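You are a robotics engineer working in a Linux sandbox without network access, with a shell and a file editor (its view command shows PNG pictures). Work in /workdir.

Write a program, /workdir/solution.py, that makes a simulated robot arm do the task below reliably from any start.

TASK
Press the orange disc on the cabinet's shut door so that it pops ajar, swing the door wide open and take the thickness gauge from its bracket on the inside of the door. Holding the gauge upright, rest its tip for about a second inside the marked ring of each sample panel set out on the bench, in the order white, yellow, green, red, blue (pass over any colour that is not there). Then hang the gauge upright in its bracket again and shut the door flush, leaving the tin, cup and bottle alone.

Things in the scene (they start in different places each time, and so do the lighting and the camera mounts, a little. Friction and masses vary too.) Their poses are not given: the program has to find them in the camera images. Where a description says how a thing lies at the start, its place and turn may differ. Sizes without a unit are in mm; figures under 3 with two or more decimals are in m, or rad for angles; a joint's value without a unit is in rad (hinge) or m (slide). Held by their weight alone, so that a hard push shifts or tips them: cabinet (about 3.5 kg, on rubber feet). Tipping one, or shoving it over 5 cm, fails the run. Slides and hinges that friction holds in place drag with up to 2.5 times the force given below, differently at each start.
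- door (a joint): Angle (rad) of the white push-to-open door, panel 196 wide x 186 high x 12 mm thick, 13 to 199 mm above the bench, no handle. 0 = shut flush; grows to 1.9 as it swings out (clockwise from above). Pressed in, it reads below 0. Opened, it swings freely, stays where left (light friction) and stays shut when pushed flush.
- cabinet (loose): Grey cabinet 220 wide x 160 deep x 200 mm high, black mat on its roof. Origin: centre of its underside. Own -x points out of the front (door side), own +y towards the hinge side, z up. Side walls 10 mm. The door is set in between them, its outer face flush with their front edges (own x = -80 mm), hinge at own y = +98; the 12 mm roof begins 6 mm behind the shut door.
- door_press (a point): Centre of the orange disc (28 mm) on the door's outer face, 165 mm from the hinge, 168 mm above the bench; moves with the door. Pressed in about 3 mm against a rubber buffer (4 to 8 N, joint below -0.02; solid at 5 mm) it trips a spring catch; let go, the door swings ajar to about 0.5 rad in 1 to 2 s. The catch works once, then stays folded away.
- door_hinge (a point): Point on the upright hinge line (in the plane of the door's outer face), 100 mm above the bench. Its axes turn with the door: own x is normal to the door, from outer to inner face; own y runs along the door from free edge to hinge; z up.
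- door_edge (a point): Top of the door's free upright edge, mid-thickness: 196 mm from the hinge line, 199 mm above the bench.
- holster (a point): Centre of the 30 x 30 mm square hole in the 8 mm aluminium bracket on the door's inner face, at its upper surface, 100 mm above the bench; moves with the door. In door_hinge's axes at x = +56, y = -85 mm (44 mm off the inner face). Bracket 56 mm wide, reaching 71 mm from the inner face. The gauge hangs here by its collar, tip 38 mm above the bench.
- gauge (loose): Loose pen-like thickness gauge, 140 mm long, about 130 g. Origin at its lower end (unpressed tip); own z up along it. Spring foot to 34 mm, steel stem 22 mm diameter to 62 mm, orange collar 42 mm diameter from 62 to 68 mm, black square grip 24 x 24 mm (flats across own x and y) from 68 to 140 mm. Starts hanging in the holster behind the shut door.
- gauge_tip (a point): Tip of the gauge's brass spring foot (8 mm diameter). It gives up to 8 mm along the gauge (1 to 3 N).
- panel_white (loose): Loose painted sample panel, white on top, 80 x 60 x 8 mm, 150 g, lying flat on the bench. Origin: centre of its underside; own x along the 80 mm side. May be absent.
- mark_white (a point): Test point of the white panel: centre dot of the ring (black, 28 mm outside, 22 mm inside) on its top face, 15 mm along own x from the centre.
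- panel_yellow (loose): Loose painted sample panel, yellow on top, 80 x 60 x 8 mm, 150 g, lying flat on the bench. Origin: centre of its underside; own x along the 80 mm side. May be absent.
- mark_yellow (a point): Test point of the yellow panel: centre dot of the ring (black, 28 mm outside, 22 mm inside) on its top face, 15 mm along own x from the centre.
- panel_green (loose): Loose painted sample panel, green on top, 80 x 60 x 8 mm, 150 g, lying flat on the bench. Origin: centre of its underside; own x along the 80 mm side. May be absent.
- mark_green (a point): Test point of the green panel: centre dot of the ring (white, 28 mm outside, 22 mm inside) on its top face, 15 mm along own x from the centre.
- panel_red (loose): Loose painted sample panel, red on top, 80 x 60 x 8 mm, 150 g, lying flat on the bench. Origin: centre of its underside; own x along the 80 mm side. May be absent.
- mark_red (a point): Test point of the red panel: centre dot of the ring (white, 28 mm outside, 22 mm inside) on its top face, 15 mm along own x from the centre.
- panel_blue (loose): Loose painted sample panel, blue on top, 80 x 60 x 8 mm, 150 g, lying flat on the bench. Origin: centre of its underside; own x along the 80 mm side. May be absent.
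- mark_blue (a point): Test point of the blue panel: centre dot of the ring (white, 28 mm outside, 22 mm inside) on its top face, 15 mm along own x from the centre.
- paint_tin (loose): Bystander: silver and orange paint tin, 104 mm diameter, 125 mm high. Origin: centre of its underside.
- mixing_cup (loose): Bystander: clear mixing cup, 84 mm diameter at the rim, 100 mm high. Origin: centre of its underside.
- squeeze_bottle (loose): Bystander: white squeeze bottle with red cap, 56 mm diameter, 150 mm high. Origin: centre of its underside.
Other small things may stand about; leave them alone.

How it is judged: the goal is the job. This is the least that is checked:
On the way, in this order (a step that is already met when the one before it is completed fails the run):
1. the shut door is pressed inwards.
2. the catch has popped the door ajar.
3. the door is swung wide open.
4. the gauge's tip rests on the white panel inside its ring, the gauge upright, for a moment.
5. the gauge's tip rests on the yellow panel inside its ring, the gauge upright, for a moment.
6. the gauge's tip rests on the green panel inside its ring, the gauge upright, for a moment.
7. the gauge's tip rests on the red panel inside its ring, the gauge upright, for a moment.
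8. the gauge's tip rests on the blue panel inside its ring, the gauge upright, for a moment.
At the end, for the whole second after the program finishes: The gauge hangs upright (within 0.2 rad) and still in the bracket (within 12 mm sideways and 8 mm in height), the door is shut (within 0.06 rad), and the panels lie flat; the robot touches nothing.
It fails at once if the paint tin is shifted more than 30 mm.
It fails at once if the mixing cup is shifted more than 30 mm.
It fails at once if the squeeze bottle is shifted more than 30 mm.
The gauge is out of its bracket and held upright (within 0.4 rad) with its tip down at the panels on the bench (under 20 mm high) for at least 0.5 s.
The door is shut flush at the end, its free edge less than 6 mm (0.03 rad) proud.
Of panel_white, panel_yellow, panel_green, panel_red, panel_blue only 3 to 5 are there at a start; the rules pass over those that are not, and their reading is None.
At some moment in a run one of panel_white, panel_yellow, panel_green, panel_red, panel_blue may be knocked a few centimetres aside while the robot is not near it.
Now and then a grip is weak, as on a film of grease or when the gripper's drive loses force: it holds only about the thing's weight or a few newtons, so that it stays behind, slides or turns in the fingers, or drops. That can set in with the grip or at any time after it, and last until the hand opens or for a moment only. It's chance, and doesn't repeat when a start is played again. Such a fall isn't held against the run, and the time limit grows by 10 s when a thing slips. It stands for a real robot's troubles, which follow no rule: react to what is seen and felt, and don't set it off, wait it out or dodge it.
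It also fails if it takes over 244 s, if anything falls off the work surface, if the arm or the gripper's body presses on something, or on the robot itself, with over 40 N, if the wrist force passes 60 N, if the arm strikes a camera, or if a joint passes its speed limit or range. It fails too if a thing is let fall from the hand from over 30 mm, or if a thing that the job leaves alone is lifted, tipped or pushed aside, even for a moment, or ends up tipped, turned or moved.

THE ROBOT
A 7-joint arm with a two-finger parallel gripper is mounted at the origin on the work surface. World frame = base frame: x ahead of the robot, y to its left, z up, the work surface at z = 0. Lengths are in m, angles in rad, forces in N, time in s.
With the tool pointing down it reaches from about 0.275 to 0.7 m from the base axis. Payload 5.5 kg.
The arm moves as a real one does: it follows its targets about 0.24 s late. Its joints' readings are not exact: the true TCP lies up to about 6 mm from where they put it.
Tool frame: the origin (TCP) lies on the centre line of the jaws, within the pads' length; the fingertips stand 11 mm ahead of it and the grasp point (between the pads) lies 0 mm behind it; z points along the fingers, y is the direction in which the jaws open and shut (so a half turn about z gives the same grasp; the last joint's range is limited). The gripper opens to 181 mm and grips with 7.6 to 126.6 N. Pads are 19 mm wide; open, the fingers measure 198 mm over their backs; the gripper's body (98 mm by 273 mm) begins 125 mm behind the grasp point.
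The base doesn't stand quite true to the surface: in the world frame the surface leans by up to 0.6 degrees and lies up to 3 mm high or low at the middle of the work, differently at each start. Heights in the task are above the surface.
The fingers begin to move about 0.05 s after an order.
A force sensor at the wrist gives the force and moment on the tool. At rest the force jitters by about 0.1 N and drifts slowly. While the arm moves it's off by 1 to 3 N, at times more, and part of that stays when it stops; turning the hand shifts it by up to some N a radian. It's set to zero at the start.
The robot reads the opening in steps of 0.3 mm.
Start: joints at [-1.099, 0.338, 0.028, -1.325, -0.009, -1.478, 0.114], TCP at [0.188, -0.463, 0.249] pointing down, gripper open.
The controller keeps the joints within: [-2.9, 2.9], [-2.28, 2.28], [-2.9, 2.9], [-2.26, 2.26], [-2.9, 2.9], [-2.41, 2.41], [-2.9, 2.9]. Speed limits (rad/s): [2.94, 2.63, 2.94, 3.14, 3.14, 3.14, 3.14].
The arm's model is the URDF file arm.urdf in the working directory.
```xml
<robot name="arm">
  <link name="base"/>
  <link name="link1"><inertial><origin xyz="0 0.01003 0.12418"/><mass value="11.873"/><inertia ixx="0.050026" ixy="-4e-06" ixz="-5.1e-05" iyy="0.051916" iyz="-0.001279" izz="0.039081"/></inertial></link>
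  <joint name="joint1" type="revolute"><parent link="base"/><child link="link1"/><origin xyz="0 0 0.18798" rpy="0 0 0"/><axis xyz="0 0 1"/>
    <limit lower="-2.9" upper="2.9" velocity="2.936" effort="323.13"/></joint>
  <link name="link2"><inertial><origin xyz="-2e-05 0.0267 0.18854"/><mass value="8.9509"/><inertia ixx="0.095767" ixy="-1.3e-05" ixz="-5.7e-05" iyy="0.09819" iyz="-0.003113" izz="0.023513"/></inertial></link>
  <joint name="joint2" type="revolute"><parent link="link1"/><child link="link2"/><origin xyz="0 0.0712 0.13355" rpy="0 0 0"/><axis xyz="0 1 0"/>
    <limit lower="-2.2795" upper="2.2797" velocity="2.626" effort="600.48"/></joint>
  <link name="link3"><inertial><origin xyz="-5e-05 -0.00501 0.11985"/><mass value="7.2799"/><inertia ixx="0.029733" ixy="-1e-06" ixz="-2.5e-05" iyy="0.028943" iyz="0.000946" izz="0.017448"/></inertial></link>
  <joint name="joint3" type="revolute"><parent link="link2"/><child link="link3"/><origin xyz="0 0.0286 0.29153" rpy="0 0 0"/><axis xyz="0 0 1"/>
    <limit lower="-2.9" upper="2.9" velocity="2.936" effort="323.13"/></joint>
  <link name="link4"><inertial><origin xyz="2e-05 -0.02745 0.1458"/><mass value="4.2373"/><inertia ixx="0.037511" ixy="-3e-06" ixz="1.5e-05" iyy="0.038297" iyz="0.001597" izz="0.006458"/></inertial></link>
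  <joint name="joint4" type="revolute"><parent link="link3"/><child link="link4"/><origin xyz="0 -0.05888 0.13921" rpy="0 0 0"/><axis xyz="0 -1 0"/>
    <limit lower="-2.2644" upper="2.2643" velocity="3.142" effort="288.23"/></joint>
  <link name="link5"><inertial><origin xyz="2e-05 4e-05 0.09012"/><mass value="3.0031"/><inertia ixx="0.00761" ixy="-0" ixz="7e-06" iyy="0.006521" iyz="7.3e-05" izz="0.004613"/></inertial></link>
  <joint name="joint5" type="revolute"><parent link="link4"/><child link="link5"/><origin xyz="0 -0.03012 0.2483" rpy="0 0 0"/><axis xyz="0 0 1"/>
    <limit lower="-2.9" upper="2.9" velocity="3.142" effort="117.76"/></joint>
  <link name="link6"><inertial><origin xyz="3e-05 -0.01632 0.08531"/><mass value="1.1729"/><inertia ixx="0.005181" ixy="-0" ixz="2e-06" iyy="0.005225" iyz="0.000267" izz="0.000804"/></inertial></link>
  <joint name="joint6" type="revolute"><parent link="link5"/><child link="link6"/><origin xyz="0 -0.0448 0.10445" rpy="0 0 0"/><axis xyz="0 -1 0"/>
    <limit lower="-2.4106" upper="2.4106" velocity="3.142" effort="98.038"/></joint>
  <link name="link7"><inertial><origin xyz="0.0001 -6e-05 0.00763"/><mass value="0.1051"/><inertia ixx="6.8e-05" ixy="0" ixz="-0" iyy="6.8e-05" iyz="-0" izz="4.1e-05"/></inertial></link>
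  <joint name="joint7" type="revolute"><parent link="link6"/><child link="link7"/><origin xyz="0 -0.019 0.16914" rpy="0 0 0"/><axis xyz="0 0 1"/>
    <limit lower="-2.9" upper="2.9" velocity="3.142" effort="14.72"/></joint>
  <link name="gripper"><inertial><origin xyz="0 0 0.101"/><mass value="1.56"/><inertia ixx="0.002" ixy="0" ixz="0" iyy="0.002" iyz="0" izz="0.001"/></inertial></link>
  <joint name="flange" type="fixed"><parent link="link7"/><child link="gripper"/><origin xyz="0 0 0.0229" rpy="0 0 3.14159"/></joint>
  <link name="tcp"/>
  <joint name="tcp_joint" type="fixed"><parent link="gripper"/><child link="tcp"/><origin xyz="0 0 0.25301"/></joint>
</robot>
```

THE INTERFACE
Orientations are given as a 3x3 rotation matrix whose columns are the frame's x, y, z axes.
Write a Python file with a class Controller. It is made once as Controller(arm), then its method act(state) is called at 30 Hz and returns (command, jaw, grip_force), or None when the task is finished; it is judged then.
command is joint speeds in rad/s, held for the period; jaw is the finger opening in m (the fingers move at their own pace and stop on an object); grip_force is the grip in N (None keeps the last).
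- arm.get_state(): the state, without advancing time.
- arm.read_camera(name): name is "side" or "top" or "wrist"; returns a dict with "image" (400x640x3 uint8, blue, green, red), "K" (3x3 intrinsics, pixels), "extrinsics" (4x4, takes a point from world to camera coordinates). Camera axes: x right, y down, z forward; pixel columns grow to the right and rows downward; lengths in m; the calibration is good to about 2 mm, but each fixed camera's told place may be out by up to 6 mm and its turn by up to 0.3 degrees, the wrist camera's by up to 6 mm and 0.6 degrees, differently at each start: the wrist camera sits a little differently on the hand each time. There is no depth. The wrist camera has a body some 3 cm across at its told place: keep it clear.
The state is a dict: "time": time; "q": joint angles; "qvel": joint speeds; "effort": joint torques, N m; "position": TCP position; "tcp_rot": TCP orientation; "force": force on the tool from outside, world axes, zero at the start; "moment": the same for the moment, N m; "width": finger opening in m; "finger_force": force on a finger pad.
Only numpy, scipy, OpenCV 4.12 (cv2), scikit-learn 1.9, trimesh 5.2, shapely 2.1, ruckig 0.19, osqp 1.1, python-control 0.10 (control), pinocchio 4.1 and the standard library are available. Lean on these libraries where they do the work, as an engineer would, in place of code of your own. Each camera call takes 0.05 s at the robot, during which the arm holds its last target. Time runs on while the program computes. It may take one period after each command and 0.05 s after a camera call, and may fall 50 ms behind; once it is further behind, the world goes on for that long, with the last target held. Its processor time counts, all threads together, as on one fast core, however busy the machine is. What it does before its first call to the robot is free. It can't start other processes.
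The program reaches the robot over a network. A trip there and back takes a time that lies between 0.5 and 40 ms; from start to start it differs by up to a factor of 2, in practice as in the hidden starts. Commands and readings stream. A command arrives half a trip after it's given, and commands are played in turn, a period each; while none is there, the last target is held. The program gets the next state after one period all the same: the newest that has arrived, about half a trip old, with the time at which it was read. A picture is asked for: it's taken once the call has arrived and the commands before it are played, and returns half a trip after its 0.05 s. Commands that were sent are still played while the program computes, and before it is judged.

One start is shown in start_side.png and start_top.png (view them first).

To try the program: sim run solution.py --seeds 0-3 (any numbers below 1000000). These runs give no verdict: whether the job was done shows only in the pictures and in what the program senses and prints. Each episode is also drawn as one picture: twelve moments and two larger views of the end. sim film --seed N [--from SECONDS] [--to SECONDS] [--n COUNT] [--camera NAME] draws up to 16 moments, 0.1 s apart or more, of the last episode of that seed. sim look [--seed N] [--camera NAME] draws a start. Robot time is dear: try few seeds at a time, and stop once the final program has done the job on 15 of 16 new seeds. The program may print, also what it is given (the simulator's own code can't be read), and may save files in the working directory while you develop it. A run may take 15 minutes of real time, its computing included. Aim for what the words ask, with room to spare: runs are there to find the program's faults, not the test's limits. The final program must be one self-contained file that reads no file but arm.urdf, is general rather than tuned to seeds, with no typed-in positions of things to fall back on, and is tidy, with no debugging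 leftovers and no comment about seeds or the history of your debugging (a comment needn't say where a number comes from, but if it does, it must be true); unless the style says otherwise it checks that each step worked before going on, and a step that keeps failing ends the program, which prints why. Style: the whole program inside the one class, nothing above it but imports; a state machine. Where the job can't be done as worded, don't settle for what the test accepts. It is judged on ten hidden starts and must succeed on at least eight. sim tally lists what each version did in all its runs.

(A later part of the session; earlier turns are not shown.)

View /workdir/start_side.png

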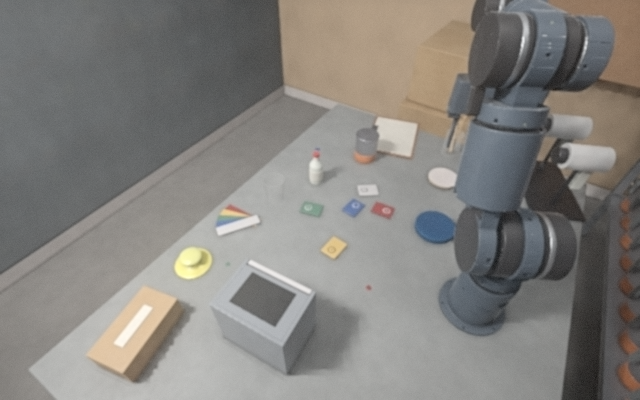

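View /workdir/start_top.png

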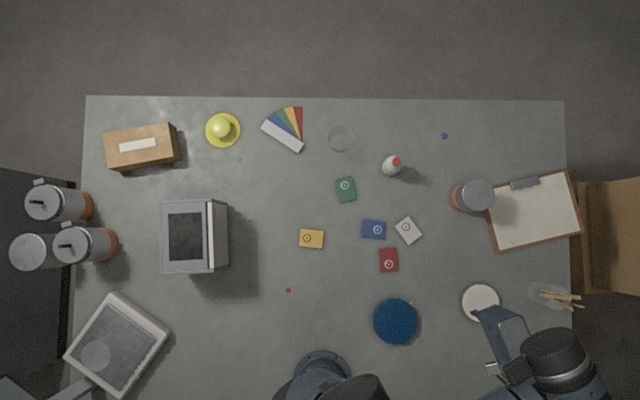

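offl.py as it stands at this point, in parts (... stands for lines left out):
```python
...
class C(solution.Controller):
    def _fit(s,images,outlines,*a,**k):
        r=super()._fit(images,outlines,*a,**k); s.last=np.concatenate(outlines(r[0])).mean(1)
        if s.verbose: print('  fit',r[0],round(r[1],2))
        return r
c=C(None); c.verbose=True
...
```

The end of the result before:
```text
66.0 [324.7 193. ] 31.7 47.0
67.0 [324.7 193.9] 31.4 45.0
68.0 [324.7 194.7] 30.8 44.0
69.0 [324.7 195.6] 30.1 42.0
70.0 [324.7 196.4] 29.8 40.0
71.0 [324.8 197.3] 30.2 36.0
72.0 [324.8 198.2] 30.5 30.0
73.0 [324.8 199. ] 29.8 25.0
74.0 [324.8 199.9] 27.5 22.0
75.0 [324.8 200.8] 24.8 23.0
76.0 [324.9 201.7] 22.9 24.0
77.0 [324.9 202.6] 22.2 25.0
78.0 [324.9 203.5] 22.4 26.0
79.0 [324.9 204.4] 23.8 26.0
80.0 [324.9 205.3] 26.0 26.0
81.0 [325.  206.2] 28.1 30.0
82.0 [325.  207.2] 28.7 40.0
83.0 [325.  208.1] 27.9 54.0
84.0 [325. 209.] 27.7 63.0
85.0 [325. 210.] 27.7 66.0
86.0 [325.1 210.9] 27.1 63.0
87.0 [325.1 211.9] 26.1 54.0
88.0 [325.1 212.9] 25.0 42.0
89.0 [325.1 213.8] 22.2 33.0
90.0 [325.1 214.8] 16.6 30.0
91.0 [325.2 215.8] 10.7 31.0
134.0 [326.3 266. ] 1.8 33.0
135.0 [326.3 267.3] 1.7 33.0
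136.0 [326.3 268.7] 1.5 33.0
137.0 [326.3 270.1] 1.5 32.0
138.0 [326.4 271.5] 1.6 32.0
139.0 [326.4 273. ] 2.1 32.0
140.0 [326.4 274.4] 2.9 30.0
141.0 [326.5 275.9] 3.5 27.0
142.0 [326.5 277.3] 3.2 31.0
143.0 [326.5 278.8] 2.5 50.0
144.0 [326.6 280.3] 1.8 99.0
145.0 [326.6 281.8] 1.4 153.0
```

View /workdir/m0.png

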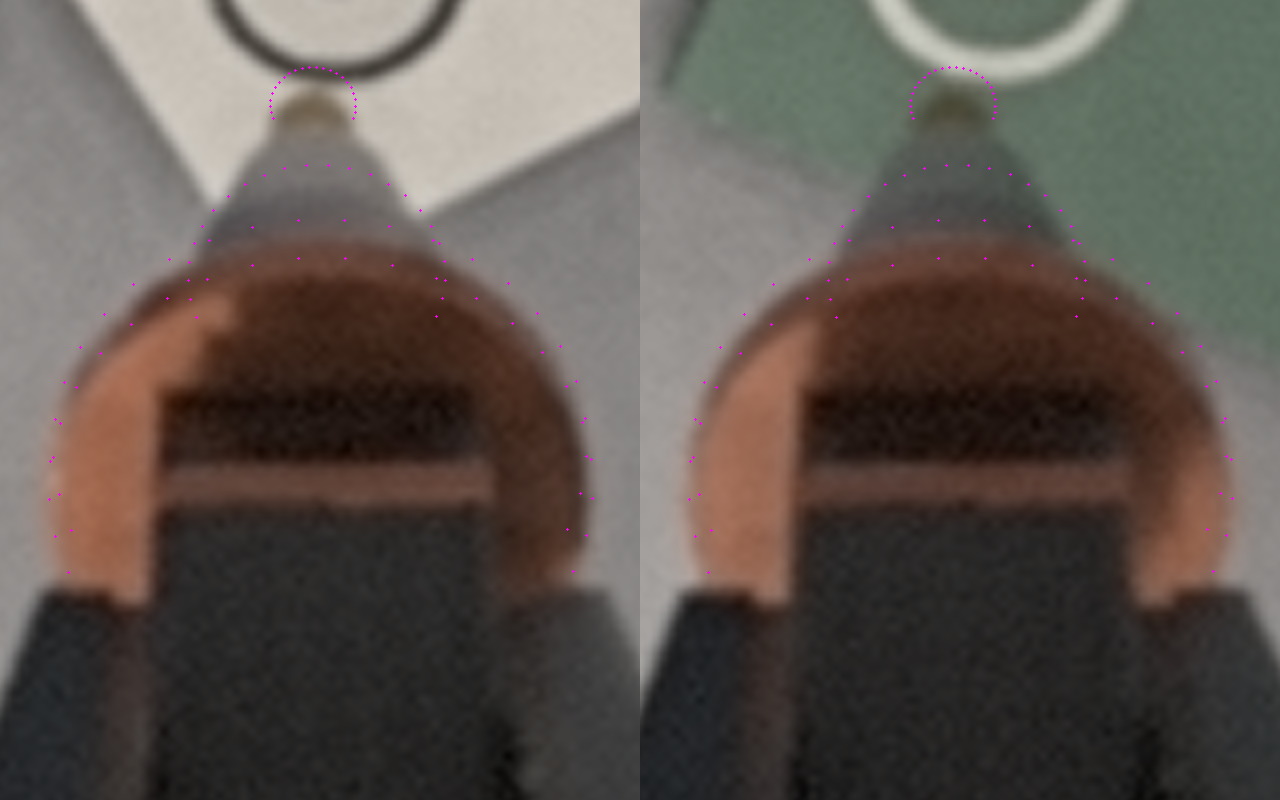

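```bash
cd /workdir; python - <<'E'
s=open('solution.py').read()
def rep(a,b,n=1):
    global s
    assert s.count(a)>=1,a
    s=s.replace(a,b)
def between(a,b,new):
    global s
    i=s.index(a); j=s.index(b,i) if b else len(s)
    s=s[:i]+new+s[j:]

between('    """Opens the cabinet','    DT = 1','''    """Opens the cabinet, gauges the sample panels, hangs the gauge back and shuts the door.

    A state machine; each state is a generator that yields joint speeds and returns the next state:

        survey > calibrate > press > swing_open > take > measure (each panel) > hang > seat > shut

    A slip leads to `recover`, which goes on, has the gauge hung up and taken afresh, or, if it fell,
    has `fetch` pick it off the bench first.

    A hand pose is (x, y, z, yaw, tilt): yaw is the heading of the hand's camera side, and a positive tilt
    leans the wrist that way. The hold is the hand pose in the frame of the gauge.
    """

    class Failed(Exception):
        """A step did not work; its state is tried again."""

    class Slipped(Exception):
        """The gauge moved in the fingers, or left them."""

''')
rep('''    HOLD = np.array([0.0, 0.0, 0.102, 0.0, 0.3])
''','''    BAND = (0.078, 0.084)
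    HOLD = np.array([0.0, 0.0, 0.102, 0.0, 0.3])  # leaning, so that the wrist camera sees the tip
    CARRY_HEIGHT = 0.03  # of the tip, between the panels
    LIFT_HEIGHT = 0.118  # of the tip, over the bracket
''')
rep('''    MAX_FAILURES = 4
''','''    UP = np.array([0.0, 0.0, 1.0])
    MAX_FAILURES = 4
    MAX_SLIPS = 12
''')
rep("    GRIP_FORCE = 50.0","    GRIP_FORCE = 40.0")
rep("    CLEAR_HEIGHT = 0.26","    CLEAR_HEIGHT = 0.24")
rep("CLEAR_HEIGHT - 0.02","CLEAR_HEIGHT")
rep('''        self.door = 0.0
''','''        self.door = 0.0
        self.bench = 0.0
        self.clutter = None
        self.panels = {}
        self.todo = []
        self.holster_view = None
        self.hold = None
        self.last_seen = None
        self.slips = 0
        self.slipped_in_this_grip = False
''')
rep('''                self._retry(reason)
''','''                self._retry(reason)
            except self.Slipped:
                self._enter("recover")
''')
between('''        yield from self._view_holster(self.WIDE_OPEN)''','''    # ------------------------------------------------------------------ door moves''','''        self.door = self.WIDE_OPEN
        yield from self._view_holster()
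        if self.door < self.WIDE_OPEN - 0.15:
            raise self.Failed(f"the door opened only to {self.door:.2f} rad")
        self._map_door()
        return "take"

    def take(self):
        """Grip the hanging gauge and lift it out of the bracket."""
        if self.holster_view is None:
            yield from self._view_holster()
        gauge, self.holster_view = self._see_hanging_gauge(self.holster_view), None
        if gauge is None:
            self.last_seen = self._porch()
            return "fetch"
        tip, yaw = gauge[:3], gauge[3]
        self.jaw = 0.052
        yield from self._move(self._holding(tip + 0.065 * self.UP, yaw, self.HOLD))
        yield from self._move(self._holding(tip, yaw, self.HOLD), speed=0.06, limit=6.0)
        yield from self._grip(self.HOLD)
        yield from self._shift(0.012 * self.UP, speed=0.03)
        yield from self._settle()
        self._check_hold()
        yield from self._lift_tip(self.LIFT_HEIGHT, speed=0.06)
        yield from self._move(self._holding(self._porch(), self.pose[3]), speed=0.2)
        return "measure"

    def measure(self):
        """Rest the tip in the ring of the next panel."""
        colour = self.todo[0]
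        mark = yield from self._hover(colour)
        yield from self._place_tip(mark + 0.014 * self.UP)
        rest = self._force()[2]
        load = lambda: self._force()[2] - rest
        down = lambda: load() > (1.4 if self._tip()[2] < mark[2] + 0.003 else 3.5)
        yield from self._shift(-0.026 * self.UP, speed=0.008, until=down, watch=False)
        yield from self._wait(0.4)
        view = self._look("wrist")
        self._check_hold(view)
        centre = self._fit_ring(view, mark, 0.0005)
        if load() < 0.9 or abs(self._tip()[2] - mark[2] + 0.004) > 0.007:
            raise self.Failed(f"the tip does not rest on the {colour} panel")
        if centre is not None and np.linalg.norm((centre - self._tip())[:2]) > 0.005:
            raise self.Failed(f"the tip is off the centre of the {colour} ring")
        yield from self._wait(0.9)
        self._check_hold()
        self.todo.pop(0)
        self.failures["measure"] = 0
        return "measure" if self.todo else "hang"

    def hang(self):
        """Bring the gauge upright over the bracket, and look whether the door still stands as it did."""
        seat = self._seat()
        above = np.r_[seat[:2], self.bench + self.LIFT_HEIGHT]
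        steep = self.hold[4] > 0.5
        normal = self.cabinet[3] - self.door
        yaw = self._choose_yaw([self._porch(), above, seat], normal, np.arange(-1.4, 0.5, 0.1), check_route=False)
        if steep:
            yield from self._fly(self._holding(self._porch(), yaw))
        else:
            if np.linalg.norm((self._tip() - above)[:2]) > 0.2 or self._tip()[2] < 0.09:
                yield from self._carry(self._porch(), yaw)
            yield from self._lift_tip(self.LIFT_HEIGHT)
            yield from self._move(self._holding(self._porch(), yaw)) if self._tip()[2] < 0.09 else ()
        yield from self._move(self._holding(above, yaw), speed=0.2)
        yield from self._settle()
        view = self._look("wrist", frames=2)
        self._check_hold(view)
        self._fit_door(view, near=self.door)
        return "seat"

    def seat(self):
        """Lower the gauge until its collar rests on the bracket, let go and see that it hangs."""
        if self.hold is not None:
            seat = self._seat()
            if self.failures["seat"]:
                yield from self._lift_tip(self.LIFT_HEIGHT, speed=0.05)
                yield from self._settle()
                self._fit_door(self._look("wrist", frames=2), near=self.door)
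                seat = self._seat()
            yield from self._place_tip(np.r_[seat[:2], self._tip()[2]])
            rest = self._force()[2]
            resting = lambda force: lambda: self._force()[2] - rest > force
            if self._tip()[2] > seat[2] + 0.007:
                if (yield from self._move(self._holding(seat + 0.007 * self.UP, self.pose[3]), speed=0.025, until=resting(4.0))):
                    raise self.Failed("the gauge does not go into the bracket")
            yield from self._move(self._holding(seat - 0.004 * self.UP, self.pose[3]), speed=0.005,
                                  until=resting(2.0), watch=False)
            self._release()
            yield from self._settle()
        yield from self._view_holster()
        if self.todo or self._see_hanging_gauge(self.holster_view) is None:
            return "take"
        return "shut"

    def shut(self):
        """Swing the door to, push it flush and see that it is."""
        if self.failures["shut"]:
            yield from self._view_cabinet()
        if self.door > 0.12:
            yield from self._swing(self.door + 0.16, 0.06, -0.011)
            self.door = 0.08
        yield from self._push_disc(depth=0.0012, force=4.0)
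        yield from self._move(self._disc_pose(0.04) + [0, 0, 0.03, 0, 0])
        yield from self._view_cabinet()
        if abs(self.door) > 0.015:
            raise self.Failed(f"the door stands {self.door:.3f} rad open")
        print("Done: the panels are gauged, the gauge hangs in its bracket and the door is shut.")
        return None

    def recover(self):
        """Find out what became of a gauge that slipped."""
        self.slips += 1
        print(f"{self.reading['time']:.1f} s: the gauge slipped")
        if self.slips > self.MAX_SLIPS:
            print("Giving up, the gauge keeps slipping")
            return None
        yield from self._settle()
        self.last_seen = self._tip()
        at_bracket = np.linalg.norm((self.last_seen - self._seat())[:2]) < 0.03
        if self._gripping():
            hold = self._find_hold(self._look("wrist", frames=2), wide=True)
            if hold is None:
                yield from self._shift(0.012 * self.UP, speed=0.05, watch=False)
                raise self.Failed("the gauge was not made out between the fingers")
            self.hold = hold
        else:
            self._release()
            yield from self._settle()
            return "take" if at_bracket else "fetch"
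        again, self.slipped_in_this_grip = self.slipped_in_this_grip, True
        if at_bracket and self._tip()[2] < self.bench + self.HOLSTER[2] + 0.005:
            return "seat"
        sound = hold[2] < 0.13 and abs(hold[0]) < 0.012 and 0.1 < hold[4] < 0.5
        return "measure" if self.todo and sound and not again and not at_bracket else "hang"

    def fetch(self):
        """Pick the fallen gauge off the bench, slantwise so that it can be turned upright and hung.

        Where there is no room for that, it is first lifted from above and laid where there is.
        """
        grip, heading = yield from self._search_bench()
        slantwise = self._slantwise_pick(grip, heading)
        if slantwise is not None:
            yield from self._pick_off_bench(slantwise)
            self.hold = self._find_hold(self._look("wrist", frames=2), wide=True)
            if self.hold is None:
                self._release()
                raise self.Failed("the gauge was not made out between the fingers")
            self.slipped_in_this_grip = False
            self.failures["fetch"] = 0
            yield from self._rise()
            return "hang"
        picks = [self._unwrap(np.r_[grip, heading + flip, tilt]) for tilt in (0.0, -0.3, 0.3, -0.6, 0.6) for flip in (0, np.pi)]
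        pick = self._best_pose(picks, [0.02 * abs(pose[4]) for pose in picks])
        if pick is None:
            raise self.Failed("the gauge lies where the hand cannot get at it")
        place = self._find_room(pick, heading)
        yield from self._pick_off_bench(pick)
        yield from self._fly(np.r_[place[:2], self.CLEAR_HEIGHT, place[3:]])
        yield from self._lower_to_bench(place)
        self._release()
        yield from self._settle()
        self.last_seen = place[:3]
        self.failures["fetch"] += 1
        return "fetch"

    # ------------------------------------------------------------------ gauge moves

    def _seat(self):
        """Where the tip is when the gauge hangs in the bracket."""
        return self._apply(self._door_frame(self.cabinet, self.door), self.HOLSTER) - self.COLLAR_LOW * self.UP

    def _porch(self):
        """A place for the tip well clear of the door and the cabinet, on the way to and from the bracket."""
        return self._apply(self._door_frame(self.cabinet, self.door), (0.16, -0.16, self.LIFT_HEIGHT))

    def _holding(self, tip, yaw, hold=None):
        """The hand pose that holds the gauge upright with its tip at `tip`."""
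        hold = self.hold if hold is None else hold
        return self._at(self._frame(tip, yaw), hold[:3], 0.0, hold[4])

    def _tip(self):
        tool = self._forward(np.array(self.reading["q"]))
        return (tool @ np.linalg.inv(self._tool_frame(self.hold)))[:3, 3]

    def _gripping(self):
        return abs(self.reading["width"] - 2 * self.GRIP_HALF) < 0.004

    def _close(self):
        yield from self._settle()
        self.jaw = 0.0
        yield from self._wait(0.3)
        yield from self._settle()
        if not self._gripping():
            width = self.reading["width"]
            self._release()
            yield from self._settle()
            raise self.Failed(f"the fingers closed to {width * 1000:.0f} mm, not on the flats of the grip")

    def _grip(self, hold):
        yield from self._close()
        self.hold, self.slipped_in_this_grip = hold, False
        self.hold = self._find_hold(self._look("wrist", frames=2))
        if self.hold is None:
            self._release()
            yield from self._settle()
            raise self.Failed("the gauge was not made out between the fingers")

    def _release(self):
        self.jaw, self.hold = 0.046, None

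    def _lift_tip(self, height, speed=0.12):
        """Raise the tip to at least `height` over the bench, and hold the gauge upright."""
        tip = (self._tool_frame(self.pose) @ np.linalg.inv(self._tool_frame(self.hold)))[:3, 3]
        rise = max(self.bench + height - tip[2], 0.0) * self.UP
        if rise[2] > 0.002:
            yield from self._shift(rise, speed=speed)
        if abs(self.pose[4] - self.hold[4]) > 0.02:
            yield from self._move(self._holding(tip + rise, self.pose[3]))

    def _place_tip(self, tip):
        """Bring the upright gauge's tip to rest at `tip`."""
        yield from self._move(self._holding(tip, self.pose[3]), speed=0.1, watch=False)
        yield from self._settle()

    def _carry(self, goal, yaw):
        """Carry the gauge low over the bench to above `goal`, round whatever stands in the way."""
        yield from self._lift_tip(self.CARRY_HEIGHT)
        start, first_yaw = self._tip(), self.pose[3]
        start = self.pose[:3] - self._holding(np.zeros(3), first_yaw)[:3]
        end = np.r_[goal[:2], self.bench + self.CARRY_HEIGHT + self.PANEL_TOP]
        last_yaw = self._holding(end, yaw)[3]
        middle = np.r_[self._route(start[:2], end[:2]), end[2]]
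        tip = lambda s: (1 - s) ** 2 * start + 2 * s * (1 - s) * middle + s ** 2 * end
        length = np.linalg.norm(middle - start) + np.linalg.norm(end - middle)
        yield from self._follow(lambda s: self._holding(tip(s), first_yaw + s * (last_yaw - first_yaw)),
                                length, abs(last_yaw - first_yaw), speed=0.18)

    def _hover(self, colour):
        """Bring the tip over a panel's ring and measure its centre; look about if the panel was knocked aside."""
        for _ in range(3):
            mark = np.r_[self.panels[colour][:2], self.bench + self.PANEL_TOP]
            yaw = self._choose_yaw([mark, mark + 0.1 * self.UP], self.pose[3], np.arange(-3.0, 3.1, 0.3))
            yield from self._carry(mark, yaw)
            for height in (None, 0.11):
                if height:
                    yield from self._lift_tip(height)
                yield from self._settle()
                view = self._look("wrist", frames=2)
                self._check_hold(view)
                found = self._find_panels(view, mark, (0.13, 0.13), mark[2]).get(colour)
                centre = None if found is None else self._fit_ring(view, found[:3], 0.006)
                if centre is not None:
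                    break
            else:
                yield from self._find_from_above(colour)
                continue
            self.panels[colour] = np.r_[centre, found[3]]
            if height is None and np.linalg.norm((centre - mark)[:2]) < 0.025:
                self.bench = centre[2] - self.PANEL_TOP
                return centre
        raise self.Failed(f"the {colour} panel's ring was not found")

    def _find_from_above(self, colour):
        """Take the arm out of the top camera's way and look for a panel there."""
        yield from self._carry(self._porch(), self.cabinet[3] - self.door - 0.8)
        yield from self._settle()
        self.panels[colour] = self._find_panels(self._look("top", frames=3), (0.45, 0.0), (0.35, 0.7)).get(colour, self.panels[colour])

    def _search_bench(self):
        """Look for the fallen gauge round where it was last seen. Returns a point on its grip and its tip's heading."""
        self.jaw = self.FULL_OPEN
        radius, bearing = np.hypot(*self.last_seen[:2]), np.arctan2(self.last_seen[1], self.last_seen[0])
        for out, round_ in ((0, 0), (-0.14, 0), (0.14, 0), (0, -0.45), (0, 0.45)):
            reach, heading = np.clip(radius + out, 0.33, 0.63), bearing + round_
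            spot = np.array([reach * np.cos(heading), reach * np.sin(heading), self.CLEAR_HEIGHT, heading, 0.0])
            spot[4] = -0.25 if radius + out > 0.6 else 0.0
            yield from self._fly(spot)
            yield from self._settle()
            found = self._find_lying_gauge(self._look("wrist", frames=2))
            if found is not None:
                return found
        raise self.Failed("the fallen gauge was not found")

    def _lower_to_bench(self, pose):
        """Come down until something in or of the hand touches, and ease off."""
        yield from self._move(pose + [0, 0, 0.02, 0, 0], speed=0.12, limit=8.0)
        yield from self._settle()
        rest = self._force()[2]
        yield from self._shift(-0.027 * self.UP, speed=0.007, until=lambda: self._force()[2] - rest > 2.0)
        yield from self._shift((self.reading["position"][2] + 0.002 - self.pose[2]) * self.UP, limit=30.0)

    def _pick_off_bench(self, pose):
        self.jaw = 0.064
        yield from self._fly(np.r_[pose[:2], self.CLEAR_HEIGHT - 0.02, pose[3:]])
        yield from self._lower_to_bench(pose)
        yield from self._close()
        yield from self._shift(0.02 * self.UP, speed=0.05, limit=30.0)
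        yield from self._settle()

    # ------------------------------------------------------------------ planning

    def _clutter_at(self, points):
        cells = (np.reshape(points, (-1, points.shape[-1]))[:, :2] - self.clutter.corner) / self.clutter.step
        return ndimage.map_coordinates(self.clutter.cells, cells.T[::-1], order=1, cval=1.0).reshape(points.shape[:-1])

    def _route(self, start, end):
        """Control point of the least cluttered, then shortest, quadratic curve between two places."""
        bends = np.stack(np.meshgrid(*[np.linspace(-0.24, 0.24, 13)] * 2), axis=-1).reshape(-1, 1, 2)
        middles, s = (start + end) / 2 + bends, np.linspace(0, 1, 25)[:, None]
        curves = (1 - s) ** 2 * start + 2 * s * (1 - s) * middles + s ** 2 * end
        around = 0.03 * np.array([(0, 0), (1, 0), (-1, 0), (0, 1), (0, -1)])
        costs = self._clutter_at(curves[:, :, None] + around).mean(axis=(1, 2)) + 0.15 * np.linalg.norm(bends[:, 0], axis=1)
        radii = np.linalg.norm(curves, axis=2)
        costs += np.maximum(np.maximum(radii.max(axis=1) - radii[0, [0, -1]].max(), min(0.36, radii[0, [0, -1]].min()) - radii.min(axis=1)), 0) * 10
        return middles[costs.argmin(), 0]

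    def _crowding(self, pose):
        """How much clutter lies under the low parts of the hand; infinite if it would hit the cabinet or the door."""
        def slab(x, y, z):
            return np.stack(np.meshgrid(np.linspace(-x, x, 5), np.linspace(-y, y, 11), z), axis=-1).reshape(-1, 3)

        hand = self._apply(self._tool_frame(pose), np.concatenate([
            slab(0.012, 0.042, [0.0, -0.03, -0.06]), slab(0.025, 0.09, [-0.1]), slab(0.049, 0.137, [-0.125, -0.16, -0.2])]))
        inside = lambda frame, low, high: np.all(np.abs(self._apply(np.linalg.inv(frame), hand) - np.add(low, high) / 2)
                                                 < np.subtract(high, low) / 2, axis=1).any()
        if (inside(self._cabinet_frame(self.cabinet), (-0.095, -0.125, -1), (0.095, 0.125, self.ROOF + 0.008))
                or inside(self._door_frame(self.cabinet, self.door), (-0.015, -0.21, -1), (0.018, 0.0, self.ROOF + 0.008))):
            return np.inf
        return np.mean(self._clutter_at(hand) * (hand[:, 2] < self.bench + self.TALLEST))

    def _choose_yaw(self, tips, wanted, turns, check_route=True):
        """The yaw near `wanted` at which the upright gauge can be held at all of `tips`."""
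        options = [[self._holding(tip, wanted + turn) for tip in tips] for turn in turns]
        costs = [max(map(self._crowding, poses)) * check_route + 0.02 * abs(turn) if np.isfinite(max(map(self._crowding, poses))) else np.inf
                 for poses, turn in zip(options, turns)]
        for index in np.argsort(costs):
            if np.isfinite(costs[index]) and self._reachable(*options[index]):
                return options[index][0][3]
        raise self.Failed("the gauge cannot be held upright there")

    def _best_pose(self, poses, penalties, most=np.inf):
        """The least crowded of the picking poses that the hand can come down to, or None."""
        costs = np.add([self._crowding(pose) for pose in poses], penalties)
        for index in np.argsort(costs):
            pose = poses[index]
            if costs[index] < most and self._reachable(np.r_[pose[:2], self.CLEAR_HEIGHT, pose[3:]], pose):
                return pose
        return None

    def _slantwise_pick(self, grip, heading):
        return self._best_pose([self._unwrap(np.r_[grip, heading, self.PICK_TILT])], [0.0], most=0.02)

    def _find_room(self, pick, heading):
        """Where to put the hand to lay the gauge on bare bench, so that it can be picked up slantwise."""
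        options = []
        for radius in (0.4, 0.45, 0.5, 0.55):
            for bearing in np.arange(-0.9, 0.9, 0.12):
                grip = np.array([radius * np.cos(bearing), radius * np.sin(bearing), pick[2]])
                for new in bearing + np.arange(-2.4, 2.5, 0.4):
                    body = self._apply(self._frame(grip, new), [(x, y, 0) for x in (-0.04, 0, 0.05, 0.11) for y in (-0.03, 0.03)])
                    near = min(np.linalg.norm((body - mark[:3])[:, :2], axis=1).min() for mark in self.panels.values())
                    cost = self._clutter_at(body).mean() + 5 * max(0.08 - near, 0) + 0.1 * np.linalg.norm(grip - pick[:3])
                    options.append((cost, grip, new))
        for _, grip, new in sorted(options, key=lambda option: option[0]):
            place = self._unwrap(np.r_[grip, pick[3] + new - heading, pick[4]])
            if all(self._slantwise_pick(grip, new + slack) is not None for slack in (0.0, -0.15, 0.15)) \\
                    and self._best_pose([place], [0.0], most=0.03) is not None:
                return place
        raise self.Failed("there is no room to lay the gauge down")

''')
rep('''    LIFT_HEIGHT = 0.118  # of the tip, over the bracket
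''','''    LIFT_HEIGHT = 0.118  # of the tip, over the bracket
    PICK_TILT = -0.85  # of the hand, over a lying gauge
    TALLEST = 0.165  # the hand passes over loose things above this height
''')
between("    def _view_holster","    def _disc_pose",'''    def _view_holster(self):
        yield from self._rise()
        self.jaw = 0.1
        yield from self._fly(self._at(self._door_frame(self.cabinet, self.door), (0.05, self.HOLSTER[1], 0.245), 0.0, 0.15))
        yield from self._settle()
        view = self._look("wrist", frames=2)
        self._fit_door(view)
        self.holster_view, self.bench = view, self.cabinet[2]

''')
rep("until=None, limit=14.0):\n",'until=None, limit=14.0, watch=True):\n')
rep('''fails if the force changes by over `limit`."""''','''fails if the force changes by over `limit`.

        A gauge in the hand is felt for all along and, with `watch`, looked at every few periods.
        """''')
rep('''                raise self.Failed("the hand ran into something")
''','''                raise self.Failed("the hand ran into something")
            if self.hold is not None and (not self._gripping() or watch and tick % 12 == 0):
                self._check_hold()
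''')
rep("max(q[3], q[5]) > -0.3","q[3] > -0.5 or q[5] > -0.3")
rep('''        change = self._sample(image, pixels + normals) - self._sample(image, pixels - normals)
''','''        change = np.nan_to_num(self._sample(image, pixels + normals) - self._sample(image, pixels - normals))
''')
rep('''cv2.INTER_LINEAR, borderMode=cv2.BORDER_REPLICATE)''','''cv2.INTER_LINEAR, borderValue=(np.nan,) * 3)''')
rep('''    @staticmethod
    def _plan_view''','''    @staticmethod
    def _colour(view):
        return cv2.GaussianBlur(view.image, (0, 0), 0.8)

    @staticmethod
    def _orange(view):
        """High on orange, lower on yellow, nil on red and grey."""
        image = cv2.GaussianBlur(view.image, (0, 0), 0.8)
        typical = np.median(image[:300:4, ::4], axis=(0, 1))
        blue, green, red = cv2.split(image * np.float32(np.clip(typical.mean() / typical, 0.92, 1.08)))
        return 300 * np.maximum(np.minimum(red - green, 2 * (green - blue)), 0) / (red + 30)

    def _without_hand(self, view, image):
        """The wrist image with the gripper, and the gauge in it, blanked out."""
        image, P = image.copy(), view.P @ view.tool
        box = lambda xs, ys, zs: np.stack(np.meshgrid(xs, ys, zs), axis=-1).reshape(-1, 3)
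        parts = [box((-0.05, 0.05), (-0.14, 0.14), (-0.123, -0.19))]
        for side in (-1, 1):
            across = lambda depth: side * (view.width / 2 + np.array([-0.002, depth]))
            parts += [np.r_[box((-0.012, 0.012), across(0.012), [0.013]), box((-0.02, 0.02), across(0.02), [-0.07])],
                      box((-0.02, 0.03), across(0.055), (-0.095, -0.125))]
        if self.hold is not None:
            gauge = np.r_[self._arc(0.006, 0.002)[:, 0], self._arc(0.023, 0.065)[:, 0], self._arc(0.018, 0.14)[:, 0]]
            parts.append(self._apply(np.linalg.inv(self._tool_frame(self.hold)), gauge))
        mask = np.zeros(image.shape[:2], np.uint8)
        for part in parts:
            cv2.fillConvexPoly(mask, cv2.convexHull(np.int32(self._project(P, part))), 1)
        image[mask > 0] = np.nan
        return image

    @staticmethod
    def _plan_view''')
between("    def _best_outline","    def _fit(self",'''    def _support(self, image, outlines):
        """For each of several projected outlines, how well it lies on the edges of the image (at most 1)."""
        return np.tanh(self._slope(image, outlines.mean(axis=-2), self._normals(outlines)) / 30).mean(axis=1)

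''')
rep('''Returns the parameters and the share of the segments that then lie on an edge.''','''Returns the parameters and, for each segment, whether it then lies on an edge.''')
rep('''        return values, np.sum(np.abs(misses(values)) < 1.0) / len(found)
''','''        found[found] = np.abs(misses(values)) < 1.0
        return values, found
''')
rep("best, share = self._fit([self._grey(view) for","best, on_edge = self._fit([self._grey(view) for")
rep('''        if share < 0.5:
            raise self.Failed("the finger''','''        if on_edge.mean() < 0.5:
            raise self.Failed("the finger''')
between("    def _fit_door","    def _find_panels",'''    def _fit_door(self, view, near=None):
        """Refine the cabinet's pose from its mat, and measure the door's angle from its edges and its bracket."""
        grey, colour = (self._without_hand(view, image) for image in (self._grey(view), self._colour(view)))
        rectangle = lambda x0, x1, y0, y1, z, spacing: self._outline(
            [(x0, y0, z), (x1, y0, z), (x1, y1, z), (x0, y1, z), (x0, y0, z)], spacing)
        (a, b), (x, y, z) = self.MAT_HALF, self.HOLSTER
        thick, wide, high = self.DOOR_THICKNESS, self.DOOR_WIDTH, self.DOOR_TOP
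        mat = rectangle(-a, a, -b, b, self.ROOF, 0.006)
        top = rectangle(0, thick, -wide, 0, high, 0.006)
        faces = [self._outline([(side, -wide, high), (side, -wide, self.DOOR_BOTTOM), (side, 0, self.DOOR_BOTTOM)], 0.01)
                 for side in (0, thick)]
        bracket = np.concatenate([rectangle(thick, thick + 0.071, y - 0.028, y + 0.028, z, 0.005),
                                  rectangle(x - 0.015, x + 0.015, y - 0.015, y + 0.015, z, 0.005)])
        mat_seen = lambda c: self._project(view.P @ self._cabinet_frame(c), mat)
        door_seen = lambda c, angle, edges: self._project(view.P @ self._door_frame(c, angle), edges)
        eye = np.linalg.inv(view.extrinsics)[:3, 3]
        from_within = lambda angle: self._apply(np.linalg.inv(self._door_frame(cabinet, angle)), eye)[0] > thick / 2

        cabinet, _ = self._fit([grey], lambda c: [mat_seen(c)], self.cabinet, (0.004, 0.004, 0.004, 0.015), (10, 5, 2))
        angles = np.arange(-0.02, 1.95, 0.008) if near is None else near + np.arange(-0.2, 0.2, 0.008)
        tops = np.array([door_seen(cabinet, angle, top) for angle in angles])
        sides = np.array([door_seen(cabinet, angle, faces[int(from_within(angle))]) for angle in angles])
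        brackets = np.array([door_seen(cabinet, angle, bracket) for angle in angles])
        scores = (self._support(colour, tops) - self._support(grey, tops) / 2 + self._support(colour, sides) / 2
                  + (angles > 1.0) * self._support(colour, brackets) / 2)
        angle = angles[scores.argmax()]
        edges = np.concatenate([top, faces[int(from_within(angle))]] + [bracket] * int(angle > 1.0))
        both, on_edge = self._fit([grey, colour], lambda c: [mat_seen(c), door_seen(c, c[4], edges)],
                                  np.r_[cabinet, angle], (0.002, 0.002, 0.002, 0.008, 0.015), (3, 2))
        if on_edge[len(mat):].sum() < 35:
            raise self.Failed("the door was not made out")
        self.cabinet, self.door = both[:4], both[4]

''')
rep("DOOR_WIDTH, DOOR_THICKNESS, DOOR_TOP = 0.196, 0.012, 0.199","DOOR_WIDTH, DOOR_THICKNESS, DOOR_BOTTOM, DOOR_TOP = 0.196, 0.012, 0.013, 0.199")
between('''        return SimpleNamespace(cells=cells''',None,'''        return SimpleNamespace(cells=ndimage.maximum_filter(cv2.blur(cells, (3, 3)), 5), corner=corner, step=step)

    def _map_door(self):
        """Add the open door and its bracket to the clutter."""
        x, y = self.HOLSTER[:2]
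        outline = self._apply(self._door_frame(self.cabinet, self.door),
                              [(-0.02, 0, 0), (-0.02, -0.215, 0), (0.03, -0.215, 0), (x + 0.04, y - 0.04, 0), (x + 0.04, 0, 0)])
        cv2.fillConvexPoly(self.clutter.cells, np.int32((outline[:, :2] - self.clutter.corner) / self.clutter.step), 3.0)

    def _fit_ring(self, view, guess, height_spread):
        """Centre of the ring near `guess`, its height judged by its size, or None if it is not made out."""
        rims = np.concatenate([self._arc(self.RING_INNER, 0.0), self._arc(self.RING_OUTER, 0.0)[:, ::-1]])
        grey = self._without_hand(view, self._grey(view))
        seen = lambda centre: self._project(view.P, rims + centre)
        if self._support(grey, seen(guess)[None])[0] < 0:
            grey = -grey
        centre, on_edge = self._fit([grey], lambda c: [seen(c)], guess, (0.004, 0.004, height_spread), (3, 2, 2))
        return centre if on_edge.mean() > 0.4 else None

    def _see_hanging_gauge(self, view):
        """(x, y, z, yaw) of the tip of the gauge in the bracket, or None if it does not hang there."""
        seen = lambda g, edges: self._project(view.P @ self._frame(g[:3], g[3]), edges)
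        collar = self._arc(self.COLLAR_RADIUS, self.COLLAR_LOW + 0.001, -1.7, 1.7)
        gauge, on_edge = self._fit([self._orange(view)], lambda g: [seen(g, collar)[:, ::-1]],
                                   np.r_[self._seat(), self.cabinet[3] - self.door],
                                   (0.004, 0.004, 0.0003, 1e-3), (8, 4, 2), contrast=5.0)
        if on_edge.mean() < 0.5:
            return None
        h = self.GRIP_HALF
        square = lambda z: self._outline([(h, -h, z), (h, h, z), (-h, h, z), (-h, -h, z), (h, -h, z)], 0.003)
        grip = np.concatenate([square(self.GAUGE_LENGTH)] + [square(z)[:9] for z in (self.COLLAR_HIGH, *self.BAND)])
        nudges = (-0.001, 0, 0.001)
        tries = [gauge + (x, y, 0, yaw) for yaw in np.arange(-0.8, 0.8, 0.04) for x in nudges for y in nudges]
        return tries[self._support(self._colour(view), np.array([seen(g, grip) for g in tries])).argmax()]

    def _held_outlines(self, view, holds):
        """The gauge's edges in the wrist picture for each of `holds`; the collar's lower rim comes first."""
        h = self.GRIP_HALF - 0.002
        edges = np.concatenate(
            [self._arc(self.COLLAR_RADIUS, self.COLLAR_LOW, 1.6, -1.6, self.RIM_SEGMENTS),
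             self._arc(self.COLLAR_RADIUS, self.COLLAR_HIGH, 0.9, -0.9, 6), self._arc(0.004, 0.003, 1.2, -1.2, 5)]
            + [self._outline([(self.GRIP_HALF, -h, z), (self.GRIP_HALF, h, z)], 0.004)
               for z in (self.COLLAR_HIGH, *self.BAND, self.GAUGE_LENGTH)]
            + [self._outline([(0, side * 0.0055, 0.01), (0, side * 0.0105, 0.03)], 0.007) for side in (-1, 1)])
        holds = np.float32(holds)[:, None, None]
        x, y, z = np.moveaxis(np.float32(edges) - holds[..., :3], -1, 0)
        cos, sin = np.cos(holds[..., 4]), np.sin(holds[..., 4])
        in_tool = np.stack([x * cos - z * sin, -y, -x * sin - z * cos], axis=-1)
        return self._project(view.P @ view.tool, in_tool)

    def _fit_hold(self, view, guess, reaches):
        return self._fit([self._colour(view)], lambda hold: [self._held_outlines(view, [hold])[0]], guess,
                         (0.003, 0.001, 0.004, 1e-3, 0.03), reaches, contrast=8.0)

    def _find_hold(self, view, wide=False):
        """How the gauge sits between the pads: near the hold as it is known or, if `wide`, anywhere."""
        colour, orange = cv2.GaussianBlur(view.image, (0, 0), 1.2), self._orange(view)

        def best(across, along, tilts):
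            holds = np.stack(np.meshgrid(across, [0.0], along, [0.0], tilts), axis=-1).reshape(-1, 5)
            scores = []
            for some in np.array_split(holds, 1 + len(holds) // 4000):
                outlines = self._held_outlines(view, some)
                scores.append(self._support(colour, outlines) + self._support(orange, outlines[:, :self.RIM_SEGMENTS]) / 2)
            return holds[np.concatenate(scores).argmax()]

        hold = self.hold
        if wide:
            hold = best(np.arange(-0.018, 0.0181, 0.0015), np.arange(0.08, 0.152, 0.005), np.arange(-0.3, 1.35, 0.04))
        hold = best(hold[0] + np.arange(-0.004, 0.0041, 0.0006), hold[2] + np.arange(-0.006, 0.0061, 0.002),
                    hold[4] + np.arange(-0.1, 0.101, 0.0125))
        hold, on_edge = self._fit_hold(view, hold, (2, 1.5))
        return hold if on_edge.mean() > 0.55 else None

    def _check_hold(self, view=None):
        """Raise Slipped unless the gauge still sits in the fingers as it did."""
        if not self._gripping():
            raise self.Slipped
        view = view or self._look("wrist")
        hold, on_edge = self._fit_hold(view, self.hold, (2.5,))
        before, now = self._held_outlines(view, [self.hold, hold])
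        if on_edge.mean() < 0.5 or np.linalg.norm(now - before, axis=-1).mean() > 1.3:
            raise self.Slipped

    def _find_lying_gauge(self, view):
        """A point on the grip of the gauge lying in view and the heading of its tip, or None."""
        step, height = 0.002, self.bench + 0.022
        centre = self._apply(view.tool, (0.04, 0.0, view.tool[2, 3]))
        plan = lambda image: self._plan_view(SimpleNamespace(image=image, P=view.P), centre, (0.32, 0.32), height, step)
        grey = self._without_hand(view, self._grey(view))
        grey = np.nan_to_num(grey, nan=np.nanmedian(grey))
        (shade, corner), (orange, _) = plan(np.log(grey + 20)), plan(self._orange(view))
        matches = []
        for yaw in np.arange(0, 2 * np.pi, 0.1):
            x, y = self._grid(0.09, step, yaw)
            z = self.COLLAR_HIGH - x
            collar = (np.abs(z - 0.065) < 0.005) & (np.abs(y) < self.COLLAR_RADIUS)
            grip = (z > self.COLLAR_HIGH) & (z < self.GAUGE_LENGTH) & (np.abs(y) < self.GRIP_HALF + 0.001)
            band = grip & (z > self.BAND[0]) & (z < self.BAND[1])
            scores = (self._correlate(shade, -1.0 * (grip & ~band), (z > 0.07) & (z < 0.152) & (np.abs(y) < 0.026), 0.15)
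                      + self._correlate(orange, collar + 0.6 * band, (np.abs(z - 0.075) < 0.035) & (np.abs(y) < 0.032), 6.0))
            _, score, _, cell = cv2.minMaxLoc(scores)
            matches.append((score, yaw, *(corner + np.array(cell) * step)))
        score, yaw, x, y = max(matches)
        if score < 0.9:
            return None
        return self._apply(self._frame((x, y, self.bench + 0.016), yaw), (self.COLLAR_HIGH - 0.106, 0, 0)), yaw
''')
rep("    BAND = (","    RIM_SEGMENTS = 16\n    BAND = (")
open('solution.py','w').write(s)
E
sed -i 's/round(r\[1\],2)/r[1].sum(),len(r[1])/' offl.py
cat > off8.py <<'E'
from offl import *
log,shots,fits=load(1)
c.reading=dict(width=.0237); c.verbose=False
ims=[]
for i in range(9,20):
    v=view(shots[i]); c.hold=c.HOLD.copy(); t=time.time(); h=c._find_hold(v); t1=time.time(); w=c._find_hold(v,True); t2=time.time()
    if i==9: h0=h
    c.hold=h0; hh,on=c._fit_hold(v,h0,(2.5,)); t3=time.time()
    a,b=c._held_outlines(v,[h0,hh])
    print(i,h,w,round(on.mean(),2),np.linalg.norm(a-b,axis=-1).mean().round(2),np.round([t1-t,t2-t1,t3-t2],2))
    if i in (9,12,13,17,18): ims.append(draw(v,c.last,3,(280,140,370,320)))
c.verbose=True; big=[]
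for i in (4,5,6,11):
    v=view(shots[i]); c.hold=h0 if i==11 else None; t=time.time(); c._fit_door(v); print(i,time.time()-t); 
    if i==6: print(c._see_hanging_gauge(v),c._seat())
    if i>5:
        c._fit_door(v); pts=c.last; v.image=np.nan_to_num(c._without_hand(v,v.image)*.4)+v.image*.6; big.append(draw(v,pts,2))
c.hold=h0;c.verbose=False
for i,col in ((13,'white'),(15,'green'),(17,'red')):
    v=view(shots[i]); f=c._find_panels(v,c.pose,(.13,.13),.003)[col]; r=c._fit_ring(v,f[:3],.006); v2=view(shots[i+1])
    c.reading=shots[i+1][3]; print(col,f,r,c._fit_ring(v2,r,.0005),c._tip())
cv2.imwrite('m0.png',np.hstack(ims)); cv2.imwrite('m1.png',np.vstack(big))
E
python off8.py
```

View /workdir/m0.png

View /workdir/m1.png

```text
Traceback (most recent call last):
  File "/workdir/off8.py", line 8, in <module>
    c.hold=h0; hh,on=c._fit_hold(v,h0,(2.5,)); t3=time.time()
                     ~~~~~~~~~~~^^^^^^^^^^^^^
  File "/workdir/solution.py", line 1053, in _fit_hold
    return self._fit([self._colour(view)], lambda hold: [self._held_outlines(view, [hold])[0]], guess,
           ~~~~~~~~~^^^^^^^^^^^^^^^^^^^^^^^^^^^^^^^^^^^^^^^^^^^^^^^^^^^^^^^^^^^^^^^^^^^^^^^^^^^^^^^^^^
  File "/workdir/offl.py", line 7, in _fit
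    r=super()._fit(images,outlines,*a,**k); s.last=np.concatenate(outlines(r[0])).mean(1)
  File "/workdir/solution.py", line 875, in _fit
    change = np.zeros(len(guess))
                      ~~~^^^^^^^
TypeError: len() of unsized object
```

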